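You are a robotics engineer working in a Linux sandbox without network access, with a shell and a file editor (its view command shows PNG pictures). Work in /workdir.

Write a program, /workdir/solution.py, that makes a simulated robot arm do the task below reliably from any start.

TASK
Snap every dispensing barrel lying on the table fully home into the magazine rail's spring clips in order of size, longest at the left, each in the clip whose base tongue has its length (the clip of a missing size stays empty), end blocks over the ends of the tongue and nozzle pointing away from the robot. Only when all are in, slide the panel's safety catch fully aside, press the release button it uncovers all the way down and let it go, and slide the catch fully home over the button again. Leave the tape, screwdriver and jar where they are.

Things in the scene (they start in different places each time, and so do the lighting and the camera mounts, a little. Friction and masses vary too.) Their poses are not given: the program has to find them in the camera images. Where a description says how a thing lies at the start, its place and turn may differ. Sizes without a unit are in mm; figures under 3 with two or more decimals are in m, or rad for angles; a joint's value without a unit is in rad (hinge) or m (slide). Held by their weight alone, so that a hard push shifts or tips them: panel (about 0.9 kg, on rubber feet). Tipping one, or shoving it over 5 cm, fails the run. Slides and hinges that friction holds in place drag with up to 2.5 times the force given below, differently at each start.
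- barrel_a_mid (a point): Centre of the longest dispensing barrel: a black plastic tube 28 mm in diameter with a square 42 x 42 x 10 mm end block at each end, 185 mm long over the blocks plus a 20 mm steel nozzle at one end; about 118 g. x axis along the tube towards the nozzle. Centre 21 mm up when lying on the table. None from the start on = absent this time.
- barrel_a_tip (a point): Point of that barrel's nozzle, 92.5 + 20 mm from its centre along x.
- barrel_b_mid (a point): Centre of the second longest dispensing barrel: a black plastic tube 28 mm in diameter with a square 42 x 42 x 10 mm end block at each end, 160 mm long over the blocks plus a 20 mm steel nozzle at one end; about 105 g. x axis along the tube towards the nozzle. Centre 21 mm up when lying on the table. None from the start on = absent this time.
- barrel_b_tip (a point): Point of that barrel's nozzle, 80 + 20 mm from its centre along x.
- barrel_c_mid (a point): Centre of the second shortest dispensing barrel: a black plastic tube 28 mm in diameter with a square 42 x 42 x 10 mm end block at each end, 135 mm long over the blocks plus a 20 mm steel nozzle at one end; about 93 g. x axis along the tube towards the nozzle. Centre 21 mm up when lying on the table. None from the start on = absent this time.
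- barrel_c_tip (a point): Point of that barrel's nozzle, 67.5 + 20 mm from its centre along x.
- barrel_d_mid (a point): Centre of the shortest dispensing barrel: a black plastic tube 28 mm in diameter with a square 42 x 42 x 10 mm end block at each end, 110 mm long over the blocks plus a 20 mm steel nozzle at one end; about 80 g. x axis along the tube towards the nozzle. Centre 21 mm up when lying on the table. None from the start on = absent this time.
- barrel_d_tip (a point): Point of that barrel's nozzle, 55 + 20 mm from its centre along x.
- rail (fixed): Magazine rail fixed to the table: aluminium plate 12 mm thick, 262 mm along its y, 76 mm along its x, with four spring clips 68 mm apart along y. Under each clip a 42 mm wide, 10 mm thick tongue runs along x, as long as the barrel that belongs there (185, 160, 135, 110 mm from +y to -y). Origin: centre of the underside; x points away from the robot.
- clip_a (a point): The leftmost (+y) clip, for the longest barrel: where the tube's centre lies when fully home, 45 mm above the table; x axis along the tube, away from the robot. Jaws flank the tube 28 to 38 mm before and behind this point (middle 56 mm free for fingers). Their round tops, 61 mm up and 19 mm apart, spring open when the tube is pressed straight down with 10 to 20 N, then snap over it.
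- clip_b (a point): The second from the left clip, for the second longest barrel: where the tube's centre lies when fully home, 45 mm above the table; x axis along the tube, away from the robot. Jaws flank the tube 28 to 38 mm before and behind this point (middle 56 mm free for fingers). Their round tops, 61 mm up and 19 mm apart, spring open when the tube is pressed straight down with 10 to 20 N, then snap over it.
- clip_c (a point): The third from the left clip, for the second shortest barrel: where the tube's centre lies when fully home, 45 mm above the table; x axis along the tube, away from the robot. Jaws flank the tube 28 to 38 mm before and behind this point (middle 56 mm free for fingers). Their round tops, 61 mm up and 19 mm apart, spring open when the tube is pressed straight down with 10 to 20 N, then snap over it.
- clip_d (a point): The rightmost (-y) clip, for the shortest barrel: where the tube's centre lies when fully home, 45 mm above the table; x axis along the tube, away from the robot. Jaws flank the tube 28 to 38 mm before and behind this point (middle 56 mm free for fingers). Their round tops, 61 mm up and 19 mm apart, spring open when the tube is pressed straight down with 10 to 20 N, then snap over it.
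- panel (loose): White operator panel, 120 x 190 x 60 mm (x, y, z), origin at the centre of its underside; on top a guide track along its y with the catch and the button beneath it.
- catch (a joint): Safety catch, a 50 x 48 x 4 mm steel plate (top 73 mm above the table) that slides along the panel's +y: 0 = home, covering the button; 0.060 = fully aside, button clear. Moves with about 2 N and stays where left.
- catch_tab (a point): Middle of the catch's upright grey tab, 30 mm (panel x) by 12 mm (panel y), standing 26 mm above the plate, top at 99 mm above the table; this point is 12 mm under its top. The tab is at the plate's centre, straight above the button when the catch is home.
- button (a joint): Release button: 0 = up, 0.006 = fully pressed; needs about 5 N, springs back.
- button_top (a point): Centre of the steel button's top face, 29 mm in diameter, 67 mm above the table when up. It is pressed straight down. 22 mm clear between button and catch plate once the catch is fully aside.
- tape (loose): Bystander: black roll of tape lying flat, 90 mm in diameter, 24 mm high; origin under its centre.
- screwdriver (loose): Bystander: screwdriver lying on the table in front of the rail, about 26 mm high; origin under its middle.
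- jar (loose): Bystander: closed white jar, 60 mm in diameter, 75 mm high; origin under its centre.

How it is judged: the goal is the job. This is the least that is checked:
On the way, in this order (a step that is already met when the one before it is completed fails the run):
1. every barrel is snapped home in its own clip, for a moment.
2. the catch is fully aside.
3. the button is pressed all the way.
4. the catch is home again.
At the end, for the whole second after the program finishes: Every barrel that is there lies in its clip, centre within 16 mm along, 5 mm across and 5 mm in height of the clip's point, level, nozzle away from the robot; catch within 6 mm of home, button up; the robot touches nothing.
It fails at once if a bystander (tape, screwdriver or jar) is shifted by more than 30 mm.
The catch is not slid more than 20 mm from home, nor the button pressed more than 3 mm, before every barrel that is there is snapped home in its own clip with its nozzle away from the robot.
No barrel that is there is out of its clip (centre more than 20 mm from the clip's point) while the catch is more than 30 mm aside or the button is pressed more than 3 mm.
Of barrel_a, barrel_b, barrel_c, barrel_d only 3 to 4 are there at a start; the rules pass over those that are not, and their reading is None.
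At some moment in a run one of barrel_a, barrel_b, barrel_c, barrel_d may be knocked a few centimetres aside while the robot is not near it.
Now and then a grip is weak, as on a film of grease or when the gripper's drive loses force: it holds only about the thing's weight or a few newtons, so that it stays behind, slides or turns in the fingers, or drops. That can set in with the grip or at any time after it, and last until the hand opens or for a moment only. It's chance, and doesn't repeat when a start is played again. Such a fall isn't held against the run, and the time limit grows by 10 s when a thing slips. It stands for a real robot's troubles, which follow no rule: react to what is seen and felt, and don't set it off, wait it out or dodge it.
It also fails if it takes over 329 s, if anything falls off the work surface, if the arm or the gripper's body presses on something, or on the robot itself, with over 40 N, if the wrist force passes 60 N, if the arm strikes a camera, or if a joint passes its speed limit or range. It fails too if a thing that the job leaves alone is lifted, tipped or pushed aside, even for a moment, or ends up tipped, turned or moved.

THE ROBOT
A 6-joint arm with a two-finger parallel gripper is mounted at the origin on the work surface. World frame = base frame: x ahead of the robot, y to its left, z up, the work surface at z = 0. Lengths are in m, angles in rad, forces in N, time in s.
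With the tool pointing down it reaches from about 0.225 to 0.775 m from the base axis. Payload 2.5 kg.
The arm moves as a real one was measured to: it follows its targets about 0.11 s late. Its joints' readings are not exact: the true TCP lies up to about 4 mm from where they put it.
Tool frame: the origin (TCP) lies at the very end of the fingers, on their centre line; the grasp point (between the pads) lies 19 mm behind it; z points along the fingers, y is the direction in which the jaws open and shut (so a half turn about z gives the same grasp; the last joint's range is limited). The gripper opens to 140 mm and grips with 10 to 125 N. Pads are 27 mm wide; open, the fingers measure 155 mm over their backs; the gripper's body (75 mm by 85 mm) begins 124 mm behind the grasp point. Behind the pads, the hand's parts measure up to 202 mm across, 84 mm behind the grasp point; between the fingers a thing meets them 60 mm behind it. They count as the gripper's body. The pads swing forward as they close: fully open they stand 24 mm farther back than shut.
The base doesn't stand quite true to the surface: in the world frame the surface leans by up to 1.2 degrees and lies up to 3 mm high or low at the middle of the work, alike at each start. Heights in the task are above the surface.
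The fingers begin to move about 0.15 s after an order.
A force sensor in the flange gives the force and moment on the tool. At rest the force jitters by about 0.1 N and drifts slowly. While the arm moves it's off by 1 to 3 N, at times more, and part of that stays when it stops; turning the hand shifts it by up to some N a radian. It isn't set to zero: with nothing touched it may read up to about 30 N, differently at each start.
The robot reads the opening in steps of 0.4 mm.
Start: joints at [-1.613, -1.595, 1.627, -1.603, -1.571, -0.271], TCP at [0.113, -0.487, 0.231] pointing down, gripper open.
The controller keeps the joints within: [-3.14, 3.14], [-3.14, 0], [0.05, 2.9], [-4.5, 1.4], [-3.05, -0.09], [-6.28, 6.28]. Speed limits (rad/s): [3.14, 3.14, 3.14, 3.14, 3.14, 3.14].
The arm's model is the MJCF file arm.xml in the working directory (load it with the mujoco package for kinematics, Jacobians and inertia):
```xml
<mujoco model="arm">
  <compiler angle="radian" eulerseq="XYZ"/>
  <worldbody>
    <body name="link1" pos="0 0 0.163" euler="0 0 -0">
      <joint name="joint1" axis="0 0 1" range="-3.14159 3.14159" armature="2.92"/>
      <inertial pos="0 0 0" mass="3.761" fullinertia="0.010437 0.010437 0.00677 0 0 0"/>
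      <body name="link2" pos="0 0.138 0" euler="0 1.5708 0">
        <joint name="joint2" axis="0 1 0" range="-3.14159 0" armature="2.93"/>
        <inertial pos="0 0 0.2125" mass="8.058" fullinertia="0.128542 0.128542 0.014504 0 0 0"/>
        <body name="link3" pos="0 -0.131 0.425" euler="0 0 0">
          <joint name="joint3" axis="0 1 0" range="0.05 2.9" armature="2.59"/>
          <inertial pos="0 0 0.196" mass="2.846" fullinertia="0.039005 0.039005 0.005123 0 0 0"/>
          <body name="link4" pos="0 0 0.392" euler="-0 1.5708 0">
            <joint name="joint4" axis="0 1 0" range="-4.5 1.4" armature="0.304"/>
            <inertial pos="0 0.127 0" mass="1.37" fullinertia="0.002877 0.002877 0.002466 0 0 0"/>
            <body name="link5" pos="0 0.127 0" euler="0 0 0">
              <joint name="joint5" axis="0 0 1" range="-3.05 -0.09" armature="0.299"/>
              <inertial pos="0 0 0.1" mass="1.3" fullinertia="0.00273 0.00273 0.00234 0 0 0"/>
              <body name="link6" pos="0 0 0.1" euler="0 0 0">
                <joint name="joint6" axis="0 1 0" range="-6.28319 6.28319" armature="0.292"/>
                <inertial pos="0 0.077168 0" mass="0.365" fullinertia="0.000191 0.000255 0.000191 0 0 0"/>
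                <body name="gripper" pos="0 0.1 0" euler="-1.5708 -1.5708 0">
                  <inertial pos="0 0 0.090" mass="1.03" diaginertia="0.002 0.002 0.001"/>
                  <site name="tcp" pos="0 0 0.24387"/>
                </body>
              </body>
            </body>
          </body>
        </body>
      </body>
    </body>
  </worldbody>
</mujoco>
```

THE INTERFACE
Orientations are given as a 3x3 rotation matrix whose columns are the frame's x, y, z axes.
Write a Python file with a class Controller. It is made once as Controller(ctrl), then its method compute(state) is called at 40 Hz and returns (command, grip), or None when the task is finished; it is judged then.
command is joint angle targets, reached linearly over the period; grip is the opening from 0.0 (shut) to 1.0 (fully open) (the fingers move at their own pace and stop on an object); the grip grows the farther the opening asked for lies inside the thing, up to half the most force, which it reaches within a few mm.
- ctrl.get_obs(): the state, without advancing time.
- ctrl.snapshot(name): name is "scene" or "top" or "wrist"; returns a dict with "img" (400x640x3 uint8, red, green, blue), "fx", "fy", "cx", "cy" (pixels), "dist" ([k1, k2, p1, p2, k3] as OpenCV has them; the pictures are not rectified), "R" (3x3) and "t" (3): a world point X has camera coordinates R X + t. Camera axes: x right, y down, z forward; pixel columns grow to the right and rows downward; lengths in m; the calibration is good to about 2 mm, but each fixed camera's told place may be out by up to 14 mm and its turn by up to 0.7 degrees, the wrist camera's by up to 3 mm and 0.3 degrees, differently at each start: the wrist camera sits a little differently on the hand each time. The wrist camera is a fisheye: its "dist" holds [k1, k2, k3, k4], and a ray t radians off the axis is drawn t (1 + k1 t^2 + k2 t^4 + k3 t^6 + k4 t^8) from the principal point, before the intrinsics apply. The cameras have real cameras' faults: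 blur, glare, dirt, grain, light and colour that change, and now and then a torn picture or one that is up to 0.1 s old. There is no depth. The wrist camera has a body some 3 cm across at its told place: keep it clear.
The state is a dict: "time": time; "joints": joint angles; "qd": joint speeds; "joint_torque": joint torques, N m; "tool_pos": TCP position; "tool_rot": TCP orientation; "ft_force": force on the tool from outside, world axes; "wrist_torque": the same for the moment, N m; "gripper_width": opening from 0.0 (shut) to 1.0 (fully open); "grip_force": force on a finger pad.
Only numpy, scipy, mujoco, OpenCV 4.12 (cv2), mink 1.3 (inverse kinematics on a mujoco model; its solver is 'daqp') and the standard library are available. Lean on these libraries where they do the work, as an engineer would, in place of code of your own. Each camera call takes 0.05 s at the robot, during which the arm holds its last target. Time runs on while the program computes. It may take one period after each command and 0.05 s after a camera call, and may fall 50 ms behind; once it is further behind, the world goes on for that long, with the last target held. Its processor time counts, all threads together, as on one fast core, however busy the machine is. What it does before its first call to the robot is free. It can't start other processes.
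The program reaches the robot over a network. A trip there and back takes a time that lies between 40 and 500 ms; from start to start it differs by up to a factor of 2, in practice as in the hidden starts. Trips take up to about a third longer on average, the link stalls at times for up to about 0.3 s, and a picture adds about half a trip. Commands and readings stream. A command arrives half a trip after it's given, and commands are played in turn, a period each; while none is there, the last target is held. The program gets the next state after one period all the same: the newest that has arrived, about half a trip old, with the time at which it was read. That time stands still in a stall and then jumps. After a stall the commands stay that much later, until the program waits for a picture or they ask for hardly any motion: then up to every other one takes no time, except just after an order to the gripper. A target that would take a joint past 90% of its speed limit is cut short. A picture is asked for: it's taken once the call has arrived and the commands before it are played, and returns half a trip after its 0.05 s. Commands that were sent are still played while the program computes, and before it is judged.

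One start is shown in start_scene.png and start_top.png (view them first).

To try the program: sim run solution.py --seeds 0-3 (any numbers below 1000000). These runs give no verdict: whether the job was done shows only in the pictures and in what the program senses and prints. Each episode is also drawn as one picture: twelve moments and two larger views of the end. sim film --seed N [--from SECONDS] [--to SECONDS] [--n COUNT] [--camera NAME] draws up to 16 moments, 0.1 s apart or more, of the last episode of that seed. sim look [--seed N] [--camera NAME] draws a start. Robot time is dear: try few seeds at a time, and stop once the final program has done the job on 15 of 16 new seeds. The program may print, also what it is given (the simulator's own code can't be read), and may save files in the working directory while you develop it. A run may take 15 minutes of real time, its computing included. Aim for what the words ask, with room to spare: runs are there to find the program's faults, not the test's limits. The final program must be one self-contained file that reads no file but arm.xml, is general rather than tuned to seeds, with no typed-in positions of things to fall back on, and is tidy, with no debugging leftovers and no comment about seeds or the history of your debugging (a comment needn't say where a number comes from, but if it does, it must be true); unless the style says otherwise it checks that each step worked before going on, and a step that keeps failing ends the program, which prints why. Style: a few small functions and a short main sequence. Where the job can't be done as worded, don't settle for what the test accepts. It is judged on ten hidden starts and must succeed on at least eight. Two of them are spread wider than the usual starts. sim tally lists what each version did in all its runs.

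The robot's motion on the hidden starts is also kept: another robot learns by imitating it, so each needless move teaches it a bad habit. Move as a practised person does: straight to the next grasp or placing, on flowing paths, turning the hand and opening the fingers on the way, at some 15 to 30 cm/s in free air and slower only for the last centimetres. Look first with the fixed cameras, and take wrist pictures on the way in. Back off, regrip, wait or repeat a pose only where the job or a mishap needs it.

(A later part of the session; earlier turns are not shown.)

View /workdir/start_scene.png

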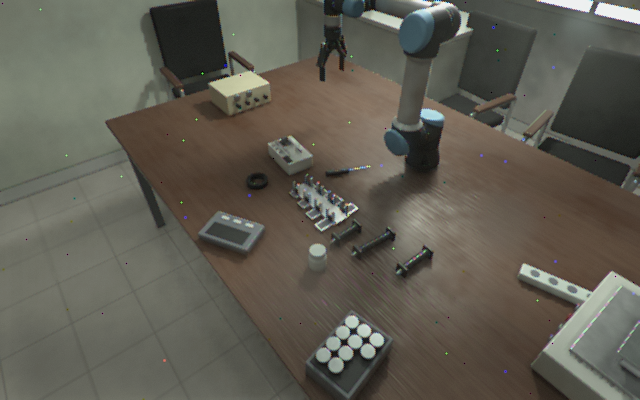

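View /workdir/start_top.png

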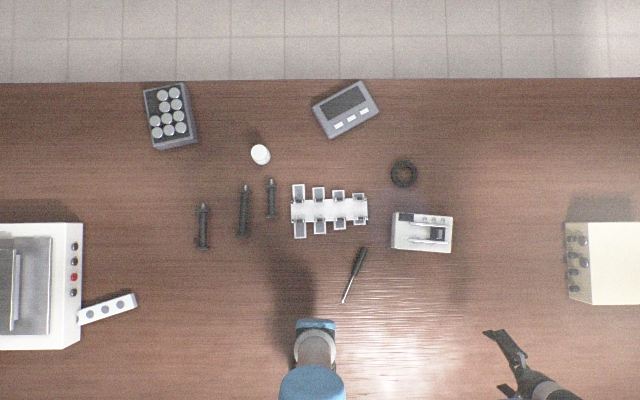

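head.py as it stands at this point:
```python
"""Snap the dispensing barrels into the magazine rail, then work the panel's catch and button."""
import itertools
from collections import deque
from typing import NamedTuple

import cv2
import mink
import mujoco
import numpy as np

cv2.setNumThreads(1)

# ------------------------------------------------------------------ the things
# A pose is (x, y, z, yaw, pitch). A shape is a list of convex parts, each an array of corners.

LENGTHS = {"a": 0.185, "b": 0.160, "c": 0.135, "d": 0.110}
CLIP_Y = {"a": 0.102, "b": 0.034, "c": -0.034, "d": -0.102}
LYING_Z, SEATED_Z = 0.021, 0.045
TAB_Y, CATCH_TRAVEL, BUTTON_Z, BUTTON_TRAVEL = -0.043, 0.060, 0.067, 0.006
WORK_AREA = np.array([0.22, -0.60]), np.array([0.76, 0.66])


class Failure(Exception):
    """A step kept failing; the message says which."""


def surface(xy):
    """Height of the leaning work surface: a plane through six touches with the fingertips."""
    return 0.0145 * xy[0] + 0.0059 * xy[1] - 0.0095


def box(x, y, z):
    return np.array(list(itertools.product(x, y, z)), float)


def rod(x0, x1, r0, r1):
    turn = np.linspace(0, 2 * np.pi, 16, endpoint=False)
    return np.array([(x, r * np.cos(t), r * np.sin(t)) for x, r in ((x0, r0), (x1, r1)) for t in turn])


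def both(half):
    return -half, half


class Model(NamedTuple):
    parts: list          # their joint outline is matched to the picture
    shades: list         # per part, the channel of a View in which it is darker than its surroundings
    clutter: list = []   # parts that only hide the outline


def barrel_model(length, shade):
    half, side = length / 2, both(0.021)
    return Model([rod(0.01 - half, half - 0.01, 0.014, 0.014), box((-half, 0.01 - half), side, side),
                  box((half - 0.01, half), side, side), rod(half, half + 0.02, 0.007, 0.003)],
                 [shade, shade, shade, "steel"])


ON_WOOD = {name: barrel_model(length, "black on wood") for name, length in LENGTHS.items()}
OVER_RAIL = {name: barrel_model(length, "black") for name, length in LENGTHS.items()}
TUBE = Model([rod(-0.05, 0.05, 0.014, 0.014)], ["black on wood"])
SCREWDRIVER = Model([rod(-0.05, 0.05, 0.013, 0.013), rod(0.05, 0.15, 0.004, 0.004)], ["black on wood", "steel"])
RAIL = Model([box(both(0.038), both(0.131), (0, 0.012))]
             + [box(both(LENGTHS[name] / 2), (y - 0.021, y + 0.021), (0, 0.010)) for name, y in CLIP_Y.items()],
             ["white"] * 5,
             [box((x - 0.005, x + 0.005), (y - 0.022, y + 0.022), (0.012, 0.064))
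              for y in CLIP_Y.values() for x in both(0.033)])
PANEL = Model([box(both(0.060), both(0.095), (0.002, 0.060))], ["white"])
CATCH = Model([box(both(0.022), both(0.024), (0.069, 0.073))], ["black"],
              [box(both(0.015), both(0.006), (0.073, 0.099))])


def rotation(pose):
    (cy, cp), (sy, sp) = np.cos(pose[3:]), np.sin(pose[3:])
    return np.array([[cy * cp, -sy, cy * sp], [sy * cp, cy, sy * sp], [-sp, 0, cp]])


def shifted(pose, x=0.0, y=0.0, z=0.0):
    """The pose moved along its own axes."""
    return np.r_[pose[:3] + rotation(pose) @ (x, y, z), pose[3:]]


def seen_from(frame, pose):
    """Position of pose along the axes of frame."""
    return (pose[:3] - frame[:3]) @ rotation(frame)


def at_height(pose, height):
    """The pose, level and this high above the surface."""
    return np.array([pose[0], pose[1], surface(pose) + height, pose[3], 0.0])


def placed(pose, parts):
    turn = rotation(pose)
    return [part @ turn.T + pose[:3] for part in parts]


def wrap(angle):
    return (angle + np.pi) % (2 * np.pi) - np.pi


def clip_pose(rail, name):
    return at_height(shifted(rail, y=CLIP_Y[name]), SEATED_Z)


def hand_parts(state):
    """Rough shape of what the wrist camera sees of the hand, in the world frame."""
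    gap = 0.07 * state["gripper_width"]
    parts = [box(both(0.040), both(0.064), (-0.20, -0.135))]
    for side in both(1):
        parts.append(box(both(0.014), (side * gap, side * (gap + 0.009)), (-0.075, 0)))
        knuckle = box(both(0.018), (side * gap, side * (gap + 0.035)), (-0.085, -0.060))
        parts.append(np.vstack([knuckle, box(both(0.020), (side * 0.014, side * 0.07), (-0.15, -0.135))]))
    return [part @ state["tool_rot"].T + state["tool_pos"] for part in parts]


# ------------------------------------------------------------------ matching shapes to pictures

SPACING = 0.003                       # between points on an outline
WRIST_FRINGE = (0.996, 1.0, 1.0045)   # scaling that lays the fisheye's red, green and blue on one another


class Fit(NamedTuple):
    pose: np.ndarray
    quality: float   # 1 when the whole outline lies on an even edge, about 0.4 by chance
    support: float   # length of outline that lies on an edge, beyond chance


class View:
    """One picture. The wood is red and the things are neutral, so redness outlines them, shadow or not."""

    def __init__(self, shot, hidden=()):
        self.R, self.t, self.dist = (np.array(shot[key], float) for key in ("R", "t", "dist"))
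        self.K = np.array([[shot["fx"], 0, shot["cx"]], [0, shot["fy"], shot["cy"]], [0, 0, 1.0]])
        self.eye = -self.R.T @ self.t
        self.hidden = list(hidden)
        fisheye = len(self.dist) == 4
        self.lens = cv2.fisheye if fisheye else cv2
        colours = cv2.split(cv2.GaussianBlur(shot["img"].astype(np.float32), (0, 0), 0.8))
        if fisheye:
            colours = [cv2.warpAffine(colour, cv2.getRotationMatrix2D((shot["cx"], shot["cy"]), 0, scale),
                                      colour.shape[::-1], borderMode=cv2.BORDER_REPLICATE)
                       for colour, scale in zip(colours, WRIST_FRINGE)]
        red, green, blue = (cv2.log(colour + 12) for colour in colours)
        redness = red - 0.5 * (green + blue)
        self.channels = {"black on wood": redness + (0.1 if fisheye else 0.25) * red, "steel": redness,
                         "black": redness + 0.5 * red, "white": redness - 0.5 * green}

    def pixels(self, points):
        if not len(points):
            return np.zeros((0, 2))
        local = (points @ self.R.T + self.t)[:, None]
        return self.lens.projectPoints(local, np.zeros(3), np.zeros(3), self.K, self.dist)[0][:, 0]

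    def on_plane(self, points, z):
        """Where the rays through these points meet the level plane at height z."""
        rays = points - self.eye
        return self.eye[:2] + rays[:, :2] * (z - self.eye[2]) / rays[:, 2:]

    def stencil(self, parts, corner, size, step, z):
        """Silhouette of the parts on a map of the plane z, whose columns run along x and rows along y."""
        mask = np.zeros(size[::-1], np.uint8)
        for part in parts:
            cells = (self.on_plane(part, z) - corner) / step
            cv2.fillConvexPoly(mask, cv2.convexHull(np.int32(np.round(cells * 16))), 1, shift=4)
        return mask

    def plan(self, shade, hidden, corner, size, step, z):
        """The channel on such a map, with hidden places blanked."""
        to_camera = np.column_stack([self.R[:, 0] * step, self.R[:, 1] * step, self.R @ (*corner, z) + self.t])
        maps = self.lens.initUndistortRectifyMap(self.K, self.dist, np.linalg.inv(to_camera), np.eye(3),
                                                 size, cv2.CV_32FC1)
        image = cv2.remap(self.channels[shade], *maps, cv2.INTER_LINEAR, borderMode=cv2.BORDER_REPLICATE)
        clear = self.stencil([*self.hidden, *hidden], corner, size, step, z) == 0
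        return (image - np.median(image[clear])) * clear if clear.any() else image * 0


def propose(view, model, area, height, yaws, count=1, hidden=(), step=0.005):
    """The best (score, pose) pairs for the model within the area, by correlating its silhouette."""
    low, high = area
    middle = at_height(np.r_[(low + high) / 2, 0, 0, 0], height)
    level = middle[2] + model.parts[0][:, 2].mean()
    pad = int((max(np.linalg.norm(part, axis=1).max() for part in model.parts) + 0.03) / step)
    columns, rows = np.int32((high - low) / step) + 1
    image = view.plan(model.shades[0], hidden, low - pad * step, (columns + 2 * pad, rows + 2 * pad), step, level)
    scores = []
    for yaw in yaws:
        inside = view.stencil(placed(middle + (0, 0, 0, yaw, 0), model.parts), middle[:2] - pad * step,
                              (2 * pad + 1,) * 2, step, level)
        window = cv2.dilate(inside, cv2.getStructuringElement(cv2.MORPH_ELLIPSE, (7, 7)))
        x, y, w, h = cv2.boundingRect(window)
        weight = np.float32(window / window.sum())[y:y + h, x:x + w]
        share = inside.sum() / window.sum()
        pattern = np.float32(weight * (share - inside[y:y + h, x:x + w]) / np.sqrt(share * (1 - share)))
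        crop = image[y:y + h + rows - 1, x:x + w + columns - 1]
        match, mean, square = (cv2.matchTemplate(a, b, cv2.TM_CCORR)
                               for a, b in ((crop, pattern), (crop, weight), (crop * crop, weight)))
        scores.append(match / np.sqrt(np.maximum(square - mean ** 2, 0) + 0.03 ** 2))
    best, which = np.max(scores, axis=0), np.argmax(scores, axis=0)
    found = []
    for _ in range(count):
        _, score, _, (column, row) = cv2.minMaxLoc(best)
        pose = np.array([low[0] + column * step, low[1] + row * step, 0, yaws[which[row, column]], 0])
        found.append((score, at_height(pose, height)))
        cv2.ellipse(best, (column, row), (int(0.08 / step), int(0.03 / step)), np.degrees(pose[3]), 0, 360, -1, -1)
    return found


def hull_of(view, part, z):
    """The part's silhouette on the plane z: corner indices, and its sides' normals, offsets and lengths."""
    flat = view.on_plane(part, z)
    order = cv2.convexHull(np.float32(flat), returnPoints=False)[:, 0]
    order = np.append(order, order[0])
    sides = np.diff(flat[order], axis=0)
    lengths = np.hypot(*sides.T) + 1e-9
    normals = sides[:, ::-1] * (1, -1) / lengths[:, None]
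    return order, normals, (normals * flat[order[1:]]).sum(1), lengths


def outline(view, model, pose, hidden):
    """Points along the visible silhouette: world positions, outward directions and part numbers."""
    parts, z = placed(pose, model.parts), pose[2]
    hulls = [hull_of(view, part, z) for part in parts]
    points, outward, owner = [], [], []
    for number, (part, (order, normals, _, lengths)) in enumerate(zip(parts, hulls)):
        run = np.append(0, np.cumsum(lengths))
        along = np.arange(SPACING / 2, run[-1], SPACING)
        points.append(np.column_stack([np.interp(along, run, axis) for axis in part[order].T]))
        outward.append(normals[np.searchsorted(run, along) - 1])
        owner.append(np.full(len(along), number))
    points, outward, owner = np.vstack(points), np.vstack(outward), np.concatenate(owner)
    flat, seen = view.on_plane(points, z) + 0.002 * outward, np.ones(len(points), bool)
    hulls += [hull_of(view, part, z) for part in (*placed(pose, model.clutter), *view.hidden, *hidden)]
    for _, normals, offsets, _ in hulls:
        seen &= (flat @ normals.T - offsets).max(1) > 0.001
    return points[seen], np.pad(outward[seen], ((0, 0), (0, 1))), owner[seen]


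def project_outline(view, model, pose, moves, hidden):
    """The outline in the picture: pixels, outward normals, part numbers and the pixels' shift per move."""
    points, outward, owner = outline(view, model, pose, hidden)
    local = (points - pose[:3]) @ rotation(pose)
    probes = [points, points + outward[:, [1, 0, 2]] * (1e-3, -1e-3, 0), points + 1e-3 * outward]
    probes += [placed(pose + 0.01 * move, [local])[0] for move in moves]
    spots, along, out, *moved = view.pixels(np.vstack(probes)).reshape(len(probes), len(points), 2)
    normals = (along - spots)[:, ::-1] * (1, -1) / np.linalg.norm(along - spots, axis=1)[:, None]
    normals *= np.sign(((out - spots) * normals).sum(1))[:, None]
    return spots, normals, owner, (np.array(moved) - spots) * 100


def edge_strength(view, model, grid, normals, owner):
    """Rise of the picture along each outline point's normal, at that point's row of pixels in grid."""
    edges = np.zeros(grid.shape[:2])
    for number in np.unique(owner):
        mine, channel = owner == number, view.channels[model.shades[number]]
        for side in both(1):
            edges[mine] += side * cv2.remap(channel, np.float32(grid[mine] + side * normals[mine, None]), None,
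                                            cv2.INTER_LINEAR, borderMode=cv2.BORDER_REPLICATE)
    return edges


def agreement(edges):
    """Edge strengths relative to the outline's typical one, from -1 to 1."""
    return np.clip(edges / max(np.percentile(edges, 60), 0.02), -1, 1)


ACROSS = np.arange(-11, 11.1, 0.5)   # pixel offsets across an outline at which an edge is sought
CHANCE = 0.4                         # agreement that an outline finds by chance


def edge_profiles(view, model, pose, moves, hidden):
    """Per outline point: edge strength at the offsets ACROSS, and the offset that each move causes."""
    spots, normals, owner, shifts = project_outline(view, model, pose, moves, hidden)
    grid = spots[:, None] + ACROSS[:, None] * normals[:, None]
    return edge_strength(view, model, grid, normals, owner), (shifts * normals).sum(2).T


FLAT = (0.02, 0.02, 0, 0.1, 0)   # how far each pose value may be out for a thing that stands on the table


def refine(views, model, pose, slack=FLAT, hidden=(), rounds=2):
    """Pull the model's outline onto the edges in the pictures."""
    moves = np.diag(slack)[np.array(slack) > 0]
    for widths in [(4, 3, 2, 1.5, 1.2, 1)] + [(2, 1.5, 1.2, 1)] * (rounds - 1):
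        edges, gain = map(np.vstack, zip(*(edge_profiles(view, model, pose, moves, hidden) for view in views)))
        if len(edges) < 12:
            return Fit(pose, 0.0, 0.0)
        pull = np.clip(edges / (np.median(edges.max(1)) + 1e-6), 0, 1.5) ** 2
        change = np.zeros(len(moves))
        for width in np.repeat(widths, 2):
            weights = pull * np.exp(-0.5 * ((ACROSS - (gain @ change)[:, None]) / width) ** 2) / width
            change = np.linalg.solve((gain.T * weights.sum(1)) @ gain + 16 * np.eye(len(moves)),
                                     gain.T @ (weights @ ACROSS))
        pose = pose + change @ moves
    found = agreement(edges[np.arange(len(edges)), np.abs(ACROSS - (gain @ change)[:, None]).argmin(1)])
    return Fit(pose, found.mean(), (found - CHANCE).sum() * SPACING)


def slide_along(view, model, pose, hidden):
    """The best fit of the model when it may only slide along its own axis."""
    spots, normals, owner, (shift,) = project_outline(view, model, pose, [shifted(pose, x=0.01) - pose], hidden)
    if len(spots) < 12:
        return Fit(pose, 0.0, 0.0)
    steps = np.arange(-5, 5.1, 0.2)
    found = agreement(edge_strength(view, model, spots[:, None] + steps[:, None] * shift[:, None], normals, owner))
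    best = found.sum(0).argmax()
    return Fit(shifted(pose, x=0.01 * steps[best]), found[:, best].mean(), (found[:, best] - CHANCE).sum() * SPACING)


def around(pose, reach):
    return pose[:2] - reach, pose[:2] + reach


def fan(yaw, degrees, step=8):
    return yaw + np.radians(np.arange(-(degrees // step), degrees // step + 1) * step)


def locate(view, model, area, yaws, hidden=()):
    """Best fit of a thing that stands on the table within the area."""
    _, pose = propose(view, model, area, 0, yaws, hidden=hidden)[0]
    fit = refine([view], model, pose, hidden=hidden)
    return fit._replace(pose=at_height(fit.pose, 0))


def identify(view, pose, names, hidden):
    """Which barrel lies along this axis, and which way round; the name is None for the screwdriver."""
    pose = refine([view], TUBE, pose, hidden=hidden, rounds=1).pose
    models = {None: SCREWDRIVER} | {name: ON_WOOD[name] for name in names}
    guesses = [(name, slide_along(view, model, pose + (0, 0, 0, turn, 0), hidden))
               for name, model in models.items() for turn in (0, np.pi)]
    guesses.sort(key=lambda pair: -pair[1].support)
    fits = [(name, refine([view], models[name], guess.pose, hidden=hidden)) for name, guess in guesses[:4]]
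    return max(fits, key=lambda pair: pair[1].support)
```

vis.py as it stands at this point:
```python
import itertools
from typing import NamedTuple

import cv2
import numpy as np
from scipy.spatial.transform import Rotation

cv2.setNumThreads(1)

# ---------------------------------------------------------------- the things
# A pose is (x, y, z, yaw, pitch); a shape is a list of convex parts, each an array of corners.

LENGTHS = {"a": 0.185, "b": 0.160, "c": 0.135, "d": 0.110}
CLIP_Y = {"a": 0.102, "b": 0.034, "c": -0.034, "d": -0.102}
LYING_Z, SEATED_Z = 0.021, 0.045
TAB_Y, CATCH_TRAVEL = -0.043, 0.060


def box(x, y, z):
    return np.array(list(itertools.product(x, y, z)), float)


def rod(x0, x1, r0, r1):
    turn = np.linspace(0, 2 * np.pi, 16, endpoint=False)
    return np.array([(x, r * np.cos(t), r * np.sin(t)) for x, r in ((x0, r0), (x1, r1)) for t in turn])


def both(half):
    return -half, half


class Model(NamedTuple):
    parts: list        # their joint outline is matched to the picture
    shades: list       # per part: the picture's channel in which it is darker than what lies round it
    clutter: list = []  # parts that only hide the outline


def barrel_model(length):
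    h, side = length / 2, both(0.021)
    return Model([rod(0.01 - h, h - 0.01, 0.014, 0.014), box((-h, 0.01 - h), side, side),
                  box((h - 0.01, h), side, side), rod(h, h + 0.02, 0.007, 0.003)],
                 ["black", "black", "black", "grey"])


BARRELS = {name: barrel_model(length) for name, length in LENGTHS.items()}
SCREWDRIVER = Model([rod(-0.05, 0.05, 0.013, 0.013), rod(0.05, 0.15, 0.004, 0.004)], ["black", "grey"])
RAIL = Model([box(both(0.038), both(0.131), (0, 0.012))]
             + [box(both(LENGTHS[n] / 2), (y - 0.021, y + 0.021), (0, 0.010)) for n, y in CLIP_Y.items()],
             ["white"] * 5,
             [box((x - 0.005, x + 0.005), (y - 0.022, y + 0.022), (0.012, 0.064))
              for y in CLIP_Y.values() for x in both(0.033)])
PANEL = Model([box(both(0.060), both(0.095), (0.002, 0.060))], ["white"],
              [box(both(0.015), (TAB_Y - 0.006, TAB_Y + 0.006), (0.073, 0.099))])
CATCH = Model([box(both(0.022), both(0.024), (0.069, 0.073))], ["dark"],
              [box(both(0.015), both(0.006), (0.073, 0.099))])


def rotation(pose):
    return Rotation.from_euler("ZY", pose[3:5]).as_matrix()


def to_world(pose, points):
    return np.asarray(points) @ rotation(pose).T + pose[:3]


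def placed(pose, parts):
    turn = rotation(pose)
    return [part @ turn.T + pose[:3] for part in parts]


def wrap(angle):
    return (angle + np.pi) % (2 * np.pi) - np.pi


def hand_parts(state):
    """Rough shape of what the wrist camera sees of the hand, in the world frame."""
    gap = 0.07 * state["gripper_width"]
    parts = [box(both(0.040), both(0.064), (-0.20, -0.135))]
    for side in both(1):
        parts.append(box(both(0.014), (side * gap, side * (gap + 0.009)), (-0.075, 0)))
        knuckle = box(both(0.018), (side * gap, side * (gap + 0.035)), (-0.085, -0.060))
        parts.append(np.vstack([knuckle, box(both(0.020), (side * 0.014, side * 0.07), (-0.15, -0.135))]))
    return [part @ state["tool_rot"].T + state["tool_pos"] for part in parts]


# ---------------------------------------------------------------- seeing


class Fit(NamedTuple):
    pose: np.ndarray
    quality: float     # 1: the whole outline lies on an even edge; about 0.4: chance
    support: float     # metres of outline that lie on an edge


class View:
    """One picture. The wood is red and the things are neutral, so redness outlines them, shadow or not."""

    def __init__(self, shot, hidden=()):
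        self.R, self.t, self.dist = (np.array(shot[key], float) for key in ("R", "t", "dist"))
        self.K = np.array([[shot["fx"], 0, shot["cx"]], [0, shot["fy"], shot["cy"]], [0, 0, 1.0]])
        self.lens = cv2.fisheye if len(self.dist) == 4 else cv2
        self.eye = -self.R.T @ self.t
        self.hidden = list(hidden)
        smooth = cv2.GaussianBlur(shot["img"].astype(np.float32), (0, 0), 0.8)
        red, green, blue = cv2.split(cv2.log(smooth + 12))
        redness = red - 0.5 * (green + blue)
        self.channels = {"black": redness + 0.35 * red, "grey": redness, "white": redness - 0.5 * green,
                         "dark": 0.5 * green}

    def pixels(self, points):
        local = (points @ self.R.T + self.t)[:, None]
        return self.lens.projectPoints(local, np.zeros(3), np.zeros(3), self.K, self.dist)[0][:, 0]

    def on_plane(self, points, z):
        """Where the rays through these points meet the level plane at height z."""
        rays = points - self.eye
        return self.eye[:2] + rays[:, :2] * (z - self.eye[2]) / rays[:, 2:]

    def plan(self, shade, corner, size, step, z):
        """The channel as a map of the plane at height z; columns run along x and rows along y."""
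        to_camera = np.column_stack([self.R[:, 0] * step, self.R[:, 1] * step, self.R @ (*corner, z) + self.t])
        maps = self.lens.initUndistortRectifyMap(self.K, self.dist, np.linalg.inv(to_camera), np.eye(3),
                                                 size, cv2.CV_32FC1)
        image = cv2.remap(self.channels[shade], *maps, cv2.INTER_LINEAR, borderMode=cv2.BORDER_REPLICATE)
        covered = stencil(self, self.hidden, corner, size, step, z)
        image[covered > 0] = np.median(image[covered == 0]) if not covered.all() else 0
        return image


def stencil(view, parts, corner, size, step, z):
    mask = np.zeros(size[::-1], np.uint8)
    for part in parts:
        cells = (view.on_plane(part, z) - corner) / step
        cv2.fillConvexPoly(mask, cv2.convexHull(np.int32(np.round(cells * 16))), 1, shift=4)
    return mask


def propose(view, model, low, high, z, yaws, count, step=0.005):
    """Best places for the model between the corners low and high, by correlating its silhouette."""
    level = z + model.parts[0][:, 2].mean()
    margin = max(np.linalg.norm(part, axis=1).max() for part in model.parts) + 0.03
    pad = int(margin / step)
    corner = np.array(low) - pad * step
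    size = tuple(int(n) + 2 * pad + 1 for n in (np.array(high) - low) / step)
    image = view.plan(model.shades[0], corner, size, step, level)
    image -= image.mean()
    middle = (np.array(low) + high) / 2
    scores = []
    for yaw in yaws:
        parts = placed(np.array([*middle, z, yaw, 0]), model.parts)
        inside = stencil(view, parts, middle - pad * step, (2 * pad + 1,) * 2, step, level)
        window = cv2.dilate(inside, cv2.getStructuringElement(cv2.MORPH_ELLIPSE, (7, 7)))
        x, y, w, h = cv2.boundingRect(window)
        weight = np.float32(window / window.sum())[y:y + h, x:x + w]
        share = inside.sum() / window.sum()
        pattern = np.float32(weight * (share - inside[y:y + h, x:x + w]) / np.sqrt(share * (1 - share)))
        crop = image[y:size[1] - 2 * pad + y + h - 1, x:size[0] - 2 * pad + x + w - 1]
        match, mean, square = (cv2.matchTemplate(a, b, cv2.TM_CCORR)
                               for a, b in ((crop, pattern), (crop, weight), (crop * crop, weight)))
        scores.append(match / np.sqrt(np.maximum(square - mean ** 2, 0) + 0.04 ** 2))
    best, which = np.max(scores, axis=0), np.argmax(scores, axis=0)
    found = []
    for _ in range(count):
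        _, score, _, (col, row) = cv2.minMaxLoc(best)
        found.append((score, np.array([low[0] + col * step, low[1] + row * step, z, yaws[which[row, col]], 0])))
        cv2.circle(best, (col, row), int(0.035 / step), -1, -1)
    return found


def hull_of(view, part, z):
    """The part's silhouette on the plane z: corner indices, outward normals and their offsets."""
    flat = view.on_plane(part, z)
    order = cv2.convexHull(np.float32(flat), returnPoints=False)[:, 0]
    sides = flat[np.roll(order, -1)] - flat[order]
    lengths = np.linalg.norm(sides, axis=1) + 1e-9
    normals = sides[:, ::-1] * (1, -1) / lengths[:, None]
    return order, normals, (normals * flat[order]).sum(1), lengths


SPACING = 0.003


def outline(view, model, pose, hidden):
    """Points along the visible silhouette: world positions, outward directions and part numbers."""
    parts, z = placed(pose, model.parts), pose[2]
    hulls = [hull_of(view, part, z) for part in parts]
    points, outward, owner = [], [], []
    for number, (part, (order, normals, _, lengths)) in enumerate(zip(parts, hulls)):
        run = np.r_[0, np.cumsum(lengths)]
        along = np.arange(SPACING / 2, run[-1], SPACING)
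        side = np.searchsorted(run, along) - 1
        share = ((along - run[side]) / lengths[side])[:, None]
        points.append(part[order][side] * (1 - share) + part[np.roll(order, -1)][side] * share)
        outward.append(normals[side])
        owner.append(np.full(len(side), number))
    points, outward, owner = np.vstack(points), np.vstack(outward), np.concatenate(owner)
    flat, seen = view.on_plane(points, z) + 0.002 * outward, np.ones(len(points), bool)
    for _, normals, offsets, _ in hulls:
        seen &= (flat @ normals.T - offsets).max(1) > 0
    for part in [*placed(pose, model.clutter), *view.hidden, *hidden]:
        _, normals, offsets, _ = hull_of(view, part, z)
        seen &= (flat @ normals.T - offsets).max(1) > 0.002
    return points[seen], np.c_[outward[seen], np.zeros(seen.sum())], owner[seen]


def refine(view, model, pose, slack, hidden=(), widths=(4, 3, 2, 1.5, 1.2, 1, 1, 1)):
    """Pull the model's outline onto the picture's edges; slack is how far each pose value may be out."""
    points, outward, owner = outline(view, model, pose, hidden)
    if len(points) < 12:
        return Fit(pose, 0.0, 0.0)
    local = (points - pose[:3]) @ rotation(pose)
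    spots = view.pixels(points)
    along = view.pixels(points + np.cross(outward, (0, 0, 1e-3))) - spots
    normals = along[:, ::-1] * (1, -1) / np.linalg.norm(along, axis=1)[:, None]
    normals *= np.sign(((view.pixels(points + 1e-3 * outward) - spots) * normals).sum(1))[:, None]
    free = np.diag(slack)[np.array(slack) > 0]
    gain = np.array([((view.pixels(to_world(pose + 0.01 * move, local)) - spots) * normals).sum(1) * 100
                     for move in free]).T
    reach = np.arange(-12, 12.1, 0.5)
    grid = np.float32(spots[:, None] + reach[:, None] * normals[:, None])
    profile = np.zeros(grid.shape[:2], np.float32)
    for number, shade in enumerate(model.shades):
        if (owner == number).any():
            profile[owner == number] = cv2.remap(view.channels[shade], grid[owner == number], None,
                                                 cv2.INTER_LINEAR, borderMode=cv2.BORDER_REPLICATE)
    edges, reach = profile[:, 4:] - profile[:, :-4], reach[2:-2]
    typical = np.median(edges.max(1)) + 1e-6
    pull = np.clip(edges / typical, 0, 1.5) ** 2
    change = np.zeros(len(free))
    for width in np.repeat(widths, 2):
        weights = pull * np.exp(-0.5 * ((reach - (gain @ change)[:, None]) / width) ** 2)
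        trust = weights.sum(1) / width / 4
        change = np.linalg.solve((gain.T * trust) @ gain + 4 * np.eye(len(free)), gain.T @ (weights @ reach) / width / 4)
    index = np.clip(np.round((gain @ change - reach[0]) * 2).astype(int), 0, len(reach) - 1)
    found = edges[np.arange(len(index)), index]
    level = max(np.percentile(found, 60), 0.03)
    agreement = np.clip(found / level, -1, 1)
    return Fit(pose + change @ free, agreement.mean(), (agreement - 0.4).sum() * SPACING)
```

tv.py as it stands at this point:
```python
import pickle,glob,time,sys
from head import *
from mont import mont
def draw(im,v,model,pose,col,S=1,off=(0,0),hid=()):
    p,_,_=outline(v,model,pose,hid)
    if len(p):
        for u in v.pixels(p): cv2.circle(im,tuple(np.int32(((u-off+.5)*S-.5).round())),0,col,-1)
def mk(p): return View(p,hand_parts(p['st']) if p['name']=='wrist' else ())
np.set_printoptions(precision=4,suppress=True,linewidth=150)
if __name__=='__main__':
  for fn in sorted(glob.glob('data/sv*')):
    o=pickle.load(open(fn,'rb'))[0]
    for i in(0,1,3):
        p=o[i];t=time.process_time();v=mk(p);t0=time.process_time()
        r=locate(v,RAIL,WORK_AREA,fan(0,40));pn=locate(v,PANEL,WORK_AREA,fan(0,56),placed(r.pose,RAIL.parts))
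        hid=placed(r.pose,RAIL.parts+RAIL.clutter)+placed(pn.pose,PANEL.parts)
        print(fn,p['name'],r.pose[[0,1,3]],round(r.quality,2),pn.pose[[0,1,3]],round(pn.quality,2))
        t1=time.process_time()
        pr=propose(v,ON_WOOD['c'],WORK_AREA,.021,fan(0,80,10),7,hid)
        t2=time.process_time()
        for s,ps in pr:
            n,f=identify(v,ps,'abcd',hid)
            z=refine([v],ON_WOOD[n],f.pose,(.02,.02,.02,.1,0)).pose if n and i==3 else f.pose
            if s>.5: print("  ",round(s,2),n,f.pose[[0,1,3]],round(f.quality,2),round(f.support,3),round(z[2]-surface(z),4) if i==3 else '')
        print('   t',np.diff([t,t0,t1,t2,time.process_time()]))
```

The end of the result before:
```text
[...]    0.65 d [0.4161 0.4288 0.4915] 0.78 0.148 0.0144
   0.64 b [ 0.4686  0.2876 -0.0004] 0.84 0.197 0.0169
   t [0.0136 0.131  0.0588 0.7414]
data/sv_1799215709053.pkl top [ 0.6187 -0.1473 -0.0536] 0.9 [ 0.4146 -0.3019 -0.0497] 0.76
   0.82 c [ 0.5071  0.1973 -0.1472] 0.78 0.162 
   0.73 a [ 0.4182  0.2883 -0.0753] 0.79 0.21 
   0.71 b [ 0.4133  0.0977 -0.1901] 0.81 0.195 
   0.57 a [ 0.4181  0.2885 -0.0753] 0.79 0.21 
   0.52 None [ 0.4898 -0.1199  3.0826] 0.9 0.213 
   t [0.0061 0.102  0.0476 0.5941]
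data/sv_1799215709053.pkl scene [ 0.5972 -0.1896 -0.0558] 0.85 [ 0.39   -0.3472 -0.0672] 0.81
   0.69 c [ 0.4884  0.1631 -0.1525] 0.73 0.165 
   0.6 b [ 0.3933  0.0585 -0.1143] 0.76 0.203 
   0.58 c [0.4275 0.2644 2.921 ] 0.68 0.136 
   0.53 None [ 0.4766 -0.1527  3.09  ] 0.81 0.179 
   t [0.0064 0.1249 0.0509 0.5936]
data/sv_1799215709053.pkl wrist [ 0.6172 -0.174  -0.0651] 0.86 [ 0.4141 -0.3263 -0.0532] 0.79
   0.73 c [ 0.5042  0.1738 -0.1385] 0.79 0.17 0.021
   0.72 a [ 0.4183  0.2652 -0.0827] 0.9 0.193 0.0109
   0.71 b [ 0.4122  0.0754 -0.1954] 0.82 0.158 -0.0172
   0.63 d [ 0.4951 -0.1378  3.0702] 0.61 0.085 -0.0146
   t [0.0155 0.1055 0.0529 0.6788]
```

```bash
cd /workdir; OMP_NUM_THREADS=1 python -m cProfile -s tottime tv.py | grep -A22 'Ordered by' | cut -c1-140
```

```text
   Ordered by: internal time

   ncalls  tottime  percall  cumtime  percall filename:lineno(function)
     3096    2.517    0.001    2.517    0.001 {matchTemplate}
    63360    2.328    0.000    6.118    0.000 head.py:208(hull_of)
   187992    1.857    0.000    1.857    0.000 {method 'reduce' of 'numpy.ufunc' objects}
      936    1.539    0.002   11.033    0.012 head.py:280(refine)
     3384    1.536    0.000   10.748    0.003 head.py:219(outline)
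     3384    1.430    0.000    2.119    0.001 head.py:250(edge_strength)
    67248    1.107    0.000    1.107    0.000 {convexHull}
    70632    0.871    0.000    0.871    0.000 head.py:154(on_plane)
     2192    0.744    0.000    0.744    0.000 {projectPoints}
    63384    0.705    0.000    0.810    0.000 _function_base_impl.py:1391(diff)
    23442    0.595    0.000    0.595    0.000 {remap}
     3384    0.495    0.000   12.721    0.004 head.py:238(project_outline)
    75448    0.490    0.000    0.912    0.000 _function_base_impl.py:5661(append)
     1680    0.332    0.000    8.615    0.005 head.py:298(slide_along)
     1704    0.278    0.000    7.835    0.005 head.py:270(edge_profiles)
       72    0.264    0.004    3.523    0.049 head.py:177(propose)
    17376    0.251    0.000    0.593    0.000 _linalg.py:382(solve)
    21504    0.243    0.000    0.318    0.000 head.py:72(rotation)
    14760    0.216    0.000    0.411    0.000 head.py:92(placed)
     4392    0.198    0.000    0.198    0.000 {method 'partition' of 'numpy.ndarray' objects}
```

```bash
cd /workdir; python - <<'E'
s=open('head.py').read()
s=s.replace("import itertools","import copy\nimport itertools")
s=s.replace("def __init__(self, shot, hidden=()):","""MASK_CORNER, MASK_SIZE, MASK_STEP = np.array([-0.2, -1.0]), (700, 1000), 0.002

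    def __init__(self, shot):""")
s=s.replace("        self.hidden = list(hidden)\n","        self.hidden, self.mask = [], np.zeros(self.MASK_SIZE[::-1], np.uint8)\n")
s=s.replace('''    def pixels(self''','''    def without(self, parts):
        """This view with whatever these parts cover left out of all matching."""
        view = copy.copy(self)
        view.hidden = self.hidden + parts
        view.mask = self.mask | self.stencil(parts, self.MASK_CORNER, self.MASK_SIZE, self.MASK_STEP, 0)
        return view

    def shows(self, points):
        cells = np.int32(np.round((self.on_plane(points, 0) - self.MASK_CORNER) / self.MASK_STEP))
        columns, rows = np.clip(cells, 0, np.subtract(self.MASK_SIZE, 1)).T
        return self.mask[rows, columns] == 0

    def pixels(self''')
s=s.replace("shade, hidden, corner","shade, corner").replace("[*self.hidden, *hidden]","self.hidden").replace("shades[0], hidden,","shades[0],")
s=s.replace("count=1, hidden=(), ","count=1, ").replace(", hidden=hidden","").replace(", hidden=()","").replace(", hidden)",")")
s=s.replace("np.ones(len(points), bool)","view.shows(points + np.pad(0.002 * outward, ((0, 0), (0, 1))))")
s=s.replace("(*placed(pose, model.clutter), *view.hidden, *hidden)","placed(pose, model.clutter)")
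s=s.replace("rod(-0.05, 0.05, 0.013, 0.013), rod(0.05, 0.15,","rod(-0.08, 0.02, 0.013, 0.013), rod(0.02, 0.12,")
s=s.replace("np.arange(-5, 5.1, 0.2)","np.arange(-6, 6.1, 0.2)")
open('head.py','w').write(s)
t=open('tv.py').read()
t=t.replace("outline(v,model,pose,hid)","outline(v,model,pose)").replace("View(p,hand_parts(p['st']) if p['name']=='wrist' else ())","View(p).without(hand_parts(p['st']) if p['name']=='wrist' else [])")
t=t.replace("locate(v,PANEL,WORK_AREA,fan(0,56),placed(r.pose,RAIL.parts))","locate(v.without(placed(r.pose,RAIL.parts)),PANEL,WORK_AREA,fan(0,56))").replace("        t1=","        v=v.without(hid);t1=").replace(",hid)",")")
open('tv.py','w').write(t)
E
grep -n hidden head.py; OMP_NUM_THREADS=1 python tv.py | grep -A8 top | cut -c1-100 | grep -v scene
cat > tail.py <<'E'


def sight_barrels(view, area, names, yaws, count):
    """Yield (name, fit) for the barrels that the view shows within the area, likeliest place first."""
    for score, pose in propose(view, ON_WOOD["c"], area, LYING_Z, yaws, count):
        if score > 0.45:
            name, fit = identify(view, pose, names)
            if name and fit.quality > 0.6 and fit.support > 0.1:
                yield name, fit


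# ------------------------------------------------------------------ moving

PERIOD = 0.025
FAST, BRISK, NEAR = 0.28, 0.18, 0.09   # m/s: across the table, up and down, the last centimetres
TURN_RATE = 1.5                        # rad/s
BLEND = np.hanning(15)[1:-1] / np.hanning(15).sum()
FULL_OPENING = 0.140
POINTING_DOWN = np.diag([1.0, -1.0, -1.0])


class Arm:
    """Moves are generators of commands. A moving average rounds their corners, so that they flow together."""

    def __init__(self, ctrl):
        self.ctrl = ctrl
        self.kinematics = mink.Configuration(mujoco.MjModel.from_xml_path("arm.xml"))
        self.tcp = mink.FrameTask("tcp", "site", position_cost=1.0, orientation_cost=1.0)
        self.state = ctrl.get_obs()
        self.kinematics.update(self.state["joints"])
        self.opening = FULL_OPENING
        self.forces = deque(maxlen=6)
        self.jump_to(self.pose)

    def update(self, state):
        self.state = state
        self.forces.append(state["ft_force"])

    @property
    def pose(self):
        """The measured pose of the TCP."""
        ahead = self.state["tool_rot"][:, 0]
        return np.r_[self.state["tool_pos"], np.arctan2(ahead[1], ahead[0]), -np.arcsin(ahead[2])]

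    @property
    def width(self):
        return self.state["gripper_width"] * FULL_OPENING

    def jump_to(self, pose):
        """Make this the target at once, dropping what is left of the path."""
        self.goal = self.target = pose
        self.trail = deque([pose] * len(BLEND), maxlen=len(BLEND))

    def command(self):
        self.trail.append(self.goal)
        self.target = BLEND @ np.array(self.trail)
        turn = mink.SO3.from_matrix(rotation(self.target) @ POINTING_DOWN)
        self.tcp.set_target(mink.SE3.from_rotation_and_translation(turn, self.target[:3]))
        for _ in range(2):
            step = mink.solve_ik(self.kinematics, [self.tcp], 1.0, "daqp", damping=1e-8)
            self.kinematics.integrate_inplace(step, 1.0)
        return self.kinematics.q.copy(), self.opening / FULL_OPENING

    def move(self, pose, speed):
        """Head straight for the pose; the next move blends into this one."""
        start, change = self.goal, pose - self.goal
        change[3] = wrap(pose[3] - 0.0) - start[3]
        seconds = max(np.linalg.norm(change[:3]) / speed, np.abs(change[3:]).max() / TURN_RATE)
        for share in np.linspace(0, 1, int(seconds / PERIOD) + 2)[1:]:
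            self.goal = start + share * change
            yield self.command()

    def hold(self, seconds):
        for _ in range(round(seconds / PERIOD)):
            yield self.command()

    def arrive(self):
        yield from self.hold(len(BLEND) * PERIOD)

    def look(self):
        """Come to rest and take a wrist picture."""
        yield from self.arrive()
        yield from self.hold(0.1)
        view = View(self.ctrl.snapshot("wrist"))
        self.update(self.ctrl.get_obs())
        return view.without(hand_parts(self.state))

    def feel(self, direction, distance, speed, stop):
        """Creep along the direction until stop(resisting force) holds; says whether it did."""
        zero, start = np.mean(self.forces, axis=0), self.goal
        for travel in np.arange(0, distance, speed * PERIOD):
            self.goal = start + np.r_[travel * direction, 0, 0]
            yield self.command()
            if stop((zero - self.state["ft_force"]) @ direction):
                self.jump_to(self.target)
                return True
        return False


DOWN = np.array([0, 0, -1.0])
TRAVEL_Z, STAND_OFF, BITE, JAW_GAP = 0.108, 0.055, 0.014, 0.054


def vantage(pose, height=TRAVEL_Z):
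    return at_height(shifted(pose, x=-STAND_OFF), height)


def job(arm):
    top = View(arm.ctrl.snapshot("top"))
    rail = locate(top, RAIL, WORK_AREA, fan(0, 40)).pose
    top = top.without(placed(rail, RAIL.parts + RAIL.clutter))
    panel = locate(top, PANEL, WORK_AREA, fan(0, 56)).pose
    top = top.without(placed(panel, PANEL.parts))
    barrels = {}
    for name, fit in sight_barrels(top, WORK_AREA, LENGTHS, fan(0, 80, 10), 6):
        barrels.setdefault(name, fit.pose)
    print(rail, panel, barrels)
    arm.opening = JAW_GAP
    yield from arm.move(np.array([0.42, -0.2, 0.19, -0.5, 0]), FAST)
    seated = []
    for name in sorted(barrels):
        yield from arm.move(vantage(barrels[name]), FAST)
        view = yield from arm.look()
        _, pose = propose(view, ON_WOOD[name], around(barrels[name], 0.03), LYING_Z, fan(barrels[name][3], 16))[0]
        seen, fit = identify(view, pose, LENGTHS)
        print(arm.state["time"], name, seen, fit)
        grasp = at_height(fit.pose, LYING_Z - BITE)
        yield from arm.move(at_height(grasp, 0.065), BRISK)
        yield from arm.move(grasp, NEAR)
        yield from arm.arrive()
        arm.opening = 0.018
        yield from arm.hold(0.6)
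        print("grip", arm.width, arm.state["grip_force"])
        yield from arm.move(at_height(grasp, TRAVEL_Z), BRISK)
        yield from arm.move(vantage(clip_pose(rail, name)), FAST)
        view = yield from arm.look()
        hand = arm.pose
        held = refine([view], OVER_RAIL[name], shifted(hand, z=BITE), (0.01, 0.004, 0, 0.02, 0))
        cover = placed(held.pose, OVER_RAIL[name].parts)
        for other in seated:
            cover += placed(clip_pose(rail, other), OVER_RAIL[other].parts)
        fit = locate(view.without(cover), RAIL, around(rail, 0.04), fan(rail[3], 4, 4))
        rail = fit.pose
        offset = seen_from(hand, held.pose)
        print(arm.state["time"], "held", offset, held.pose[3] - hand[3], held.quality, "rail", fit)
        home = shifted(clip_pose(rail, name), *-offset)
        yield from arm.move(shifted(home, z=0.045), BRISK)
        yield from arm.move(shifted(home, z=0.032), NEAR)
        yield from arm.arrive()
        yield from arm.hold(0.2)
        print("home", arm.state["time"], home)
        zero = np.mean(arm.forces, axis=0)
        hit = yield from arm.feel(DOWN, 0.028, 0.02, lambda force: force > 30)
        if not hit:
            yield from arm.feel(DOWN, 0.010, 0.004, lambda force: arm.state["ft_force"][2] - zero[2] > 12)
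        arm.jump_to(arm.target)
        arm.opening = JAW_GAP
        yield from arm.hold(0.5)
        yield from arm.move(at_height(home, TRAVEL_Z), BRISK)
        seated.append(name)
    arm.opening = 0
    yield from arm.move(vantage(shifted(panel, y=TAB_Y), 0.125), FAST)
    view = yield from arm.look()
    fit = locate(view, PANEL, around(panel, 0.04), fan(panel[3], 4, 4))
    panel = fit.pose
    catch = refine([view], CATCH, shifted(panel, y=TAB_Y))
    print(arm.state["time"], fit, seen_from(panel, catch.pose), catch.quality)
    button, aside = shifted(panel, y=TAB_Y), rotation(panel)[:, 1]
    yield from arm.move(shifted(button, y=-0.022, z=0.110), BRISK)
    yield from arm.move(shifted(button, y=-0.022, z=0.084), NEAR)
    yield from arm.arrive()
    yield from arm.hold(0.2)
    print("push", arm.state["time"], button)
    yield from arm.feel(aside, 0.073, 0.025, lambda force: force > 8)
    yield from arm.arrive()
    yield from arm.move(shifted(button, z=0.078), NEAR)
    view = yield from arm.look()
    print("press", arm.state["time"])
    yield from arm.feel(DOWN, 0.021, 0.004, lambda force: force > 11)
    yield from arm.move(shifted(button, z=0.110), NEAR)
    yield from arm.move(shifted(button, y=0.084, z=0.110), BRISK)
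    yield from arm.move(shifted(button, y=0.084, z=0.084), NEAR)
    yield from arm.arrive()
    yield from arm.hold(0.2)
    print("push", arm.state["time"])
    yield from arm.feel(-aside, 0.075, 0.025, lambda force: force > 8)
    yield from arm.arrive()
    yield from arm.move(shifted(arm.goal, y=0.004, z=0.035), NEAR)
    yield from arm.move(vantage(button, 0.125), BRISK)
    view = yield from arm.look()


class Controller:
    def __init__(self, ctrl):
        self.arm = Arm(ctrl)
        self.steps = job(self.arm)

    def compute(self, state):
        self.arm.update(state)
        try:
            return next(self.steps, None)
        except Failure as reason:
            print("Stopped:", reason)
            return None
E
cat > devtail.py <<'E'


# ---- development logging
import pickle as _pk, time as _tm, hashlib as _hl
np.set_printoptions(precision=4, suppress=True, linewidth=170)
_Base = Controller
class _Ctrl:
    def __init__(s, c): s.c = c; s.shots = []
    def get_obs(s): return s.c.get_obs()
    def snapshot(s, n):
        p = s.c.snapshot(n); q = dict(p); q['name'] = n; q['st'] = s.c.get_obs(); s.shots.append(q); return p
class Controller(_Base):
    def __init__(s, ctrl):
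        s.cc = _Ctrl(ctrl); s.log = []; s.fn = 'data/run_%d.pkl' % int(_tm.time() * 1e6 % 1e12); s.n = 0
        print(s.fn); s.f = open(s.fn, 'wb'); super().__init__(s.cc)
    def compute(s, st):
        r = super().compute(st)
        while s.cc.shots: _pk.dump(('shot', s.cc.shots.pop(0)), s.f)
        _pk.dump(('log', (st, s.arm.target.copy(), s.arm.opening)), s.f); s.f.flush()
        return r
E
cat head.py tail.py devtail.py > dev.py; sim run dev.py --seeds 13
```

```text
138:        self.hidden, self.mask = [], np.zeros(self.MASK_SIZE[::-1], np.uint8)
154:        view.hidden = self.hidden + parts
183:        """The channel on such a map, with hidden places blanked."""
188:        clear = self.stencil(self.hidden, corner, size, step, z) == 0
data/sv_1799215683699.pkl top [ 0.6174  0.0275 -0.1028] 0.91 [ 0.4496 -0.2782 -0.1011] 0.92
   0.74 b [0.4072 0.4082 0.2092] 0.79 0.195 
   0.68 a [0.4364 0.2658 0.4495] 0.79 0.21 
   0.65 None [ 0.4664 -0.0017  3.1477] 0.92 0.216 
   0.62 d [0.4283 0.5055 0.7462] 0.82 0.168 
   0.53 c [ 0.7048  0.2325 -0.4208] 0.55 0.067 
   t [0.0177 0.1446 0.0558 0.4789]
   0.68 b [0.4136 0.401  3.3484] 0.83 0.217 
--
data/sv_1799215683784.pkl top [ 0.6096 -0.0262 -0.1394] 0.84 [ 0.4925 -0.3095 -0.3327] 0.82
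   0.65 a [0.4934 0.2153 0.3796] 0.64 0.128 
   0.59 a [0.4408 0.2848 3.6069] 0.69 0.158 
   0.56 b [0.4293 0.1278 3.2832] 0.62 0.102 
   0.52 None [0.4543 0.0006 2.9482] 0.82 0.184 
   t [0.0078 0.1115 0.0497 0.4227]
   0.68 b [0.4269 0.2766 3.5715] 0.73 0.165 
   0.66 c [0.4131 0.1157 3.435 ] 0.87 0.227 
--
data/sv_1799215683936.pkl top [ 0.6141 -0.1516 -0.0733] 0.92 [ 0.3537 -0.2547 -0.262 ] 0.86
   0.83 c [0.5153 0.4143 0.0662] 0.76 0.164 
   0.76 b [0.5636 0.061  0.0378] 0.8 0.184 
   0.74 d [0.467  0.2299 0.0716] 0.78 0.142 
   0.72 a [0.5592 0.1443 0.0614] 0.84 0.225 
   0.59 None [ 0.4287 -0.1124  2.5958] 0.88 0.217 
   0.54 a [0.5593 0.1444 0.0618] 0.83 0.225 
   t [0.0255 0.1243 0.0577 0.4501]
--
data/sv_1799215698036.pkl top [ 0.5865 -0.0902 -0.0949] 0.86 [ 0.4213 -0.3783 -0.1184] 0.66
   0.77 c [ 0.3801  0.2221 -0.0863] 0.84 0.191 
   0.75 b [ 0.6003  0.0906 -0.0464] 0.87 0.221 
   0.73 a [0.4006 0.3369 0.0458] 0.86 0.256 
   0.72 d [0.5735 0.1884 0.2924] 0.86 0.174 
   0.6 d [ 0.4981 -0.3872  4.4388] 0.64 0.051 
   0.58 b [ 0.4501 -0.28    2.8593] 0.51 0.037 
   0.54 a [ 0.3868 -0.0183  2.9399] 0.75 0.181 
   t [0.0196 0.1325 0.0579 0.4569]
--
data/sv_1799215699072.pkl top [ 0.5595 -0.1681  0.0085] 0.87 [ 0.427  -0.4189  0.1515] 0.91
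   0.83 c [ 0.4583  0.4524 -0.2039] 0.75 0.159 
   0.75 d [ 0.4419  0.3179 -0.1228] 0.74 0.131 
   0.73 a [ 0.4426  0.1219 -0.2478] 0.8 0.208 
   0.71 b [0.6182 0.0435 0.2694] 0.83 0.2 
   0.67 a [ 0.4427  0.1218 -0.248 ] 0.8 0.207 
   0.65 None [ 0.3995 -0.1519  3.1465] 0.71 0.134 
   0.53 b [ 0.4923 -0.4397  1.9578] 0.4 -0.001 
   t [0.0075 0.1264 0.056  0.4818]
--
data/sv_1799215699334.pkl top [ 0.6395 -0.0537 -0.0096] 0.91 [ 0.6021 -0.3475 -0.2327] 0.87
   0.77 a [0.4904 0.1218 0.2129] 0.84 0.227 
   0.75 d [0.5812 0.3328 0.0185] 0.78 0.147 
   0.74 b [ 0.3913  0.2581 -0.3055] 0.83 0.204 
   0.63 None [ 0.4563 -0.0863  2.8457] 0.87 0.21 
   0.51 b [ 0.6655 -0.3396  1.6288] 0.68 0.065 
   t [0.007  0.1177 0.0488 0.4402]
   0.69 b [0.3749 0.2456 2.9296] 0.72 0.176 
--
data/sv_1799215699977.pkl top [ 0.6259 -0.0306 -0.128 ] 0.92 [ 0.5795 -0.3284 -0.1411] 0.86
   0.84 c [0.5399 0.2051 0.0379] 0.79 0.169 
   0.78 d [0.4272 0.421  0.5024] 0.78 0.151 
   0.77 b [ 0.475   0.2801 -0.0096] 0.81 0.2 
   0.74 a [0.4298 0.1373 0.0261] 0.84 0.227 
   0.62 None [ 0.4273 -0.0887  2.8847] 0.86 0.207 
   0.54 b [ 0.6381 -0.3146  4.6375] 0.65 0.062 
   t [0.0083 0.1222 0.0511 0.4645]
--
data/sv_1799215709053.pkl top [ 0.6187 -0.1473 -0.0536] 0.9 [ 0.4146 -0.3019 -0.0497] 0.76
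   0.82 c [ 0.5071  0.1973 -0.1472] 0.78 0.162 
   0.73 a [ 0.4182  0.2883 -0.0753] 0.79 0.21 
   0.71 b [ 0.4133  0.0977 -0.1901] 0.81 0.195 
   0.57 a [ 0.4181  0.2885 -0.0753] 0.79 0.21 
   0.52 None [ 0.4598 -0.1181  3.0826] 0.9 0.214 
   t [0.0116 0.1319 0.0491 0.4235]
   0.69 c [ 0.4884  0.1631 -0.1525] 0.73 0.165 
seed 13: stopped at 32.57 s: the force at the wrist passed 60 N (32.57 s, 0.28 s of it while the program computed)
  peaks (forces smoothed over 0.04 s; joint_speed as a share of its limit): {'wrist_N': 60.15, 'joint_speed': 0.21}
  printed:
    data/run_216533201807.pkl
    [ 0.6141 -0.1516 -0.0015 -0.0733  0.    ] [ 0.3537 -0.2547 -0.0059 -0.262   0.    ] {'c': array([0.5153, 0.4143, 0.0215, 0.0662, 0.    ]), 'b': array([0.5636, 0.061 , 0.02  , 0.0378, 0.    ]), 'd': array([0.467 , 0.2299, 0.0197, 0.0716, 0.    ]), 'a': array([0.5592, 0.1443, 0.0208, 0.0614, 0.    ])}
    3.7 a a Fit(pose=array([0.5445, 0.1338, 0.0203, 0.0631, 0.    ]), quality=np.float64(0.8996518065571281), support=np.float64(0.19936107081629414))
    grip 0.024548 62.086245864629745
    7.45 held [-0.0029 -0.0004  0.014 ] 0.0007008871577211112 0.7337909321701328 rail Fit(pose=array([ 0.6011, -0.1618, -0.0017, -0.0779,  0.    ]), quality=np.float64(0.7308664281902366), support=np.float64(0.2501350197118188))
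    home 8.45 [ 0.6119 -0.0599  0.03   -0.0779  0.    ]
    13.425 b a Fit(pose=array([0.5379, 0.0508, 0.0198, 0.0472, 0.    ]), quality=np.float64(0.9050979721741029), support=np.float64(0.19244232739833322))
    grip 0.024548 61.95788573473692
    17.05 held [-0.0008  0.0001  0.014 ] 0.004842930571877319 0.4221786275317574 rail Fit(pose=array([ 0.6006, -0.1603, -0.0017, -0.0756,  0.    ]), quality=np.float64(0.786705298605302), support=np.float64(0.30511048059958323))
    home 18.1 [ 0.6039 -0.1266  0.0295 -0.0756  0.    ]
    24.6667 c a Fit(pose=array([0.4769, 0.4003, 0.0212, 0.0491, 0.    ]), quality=np.float64(0.9153142596578108), support=np.float64(0.1824212479188649))
    grip 0.024548 62.54084676504135
    29.775 held [-0.0002 -0.0002  0.014 ] 0.0029931457380420606 0.39024786921336235 rail Fit(pose=array([ 0.6   , -0.16  , -0.0017, -0.0722,  0.    ]), quality=np.float64(0.8132288720290923), support=np.float64(0.24173889013701905))
    home 30.825 [ 0.5978 -0.1937  0.029  -0.0722  0.    ]
seed 13 drawn, picture: /workdir/pics/film_15_13.png
1 run
```

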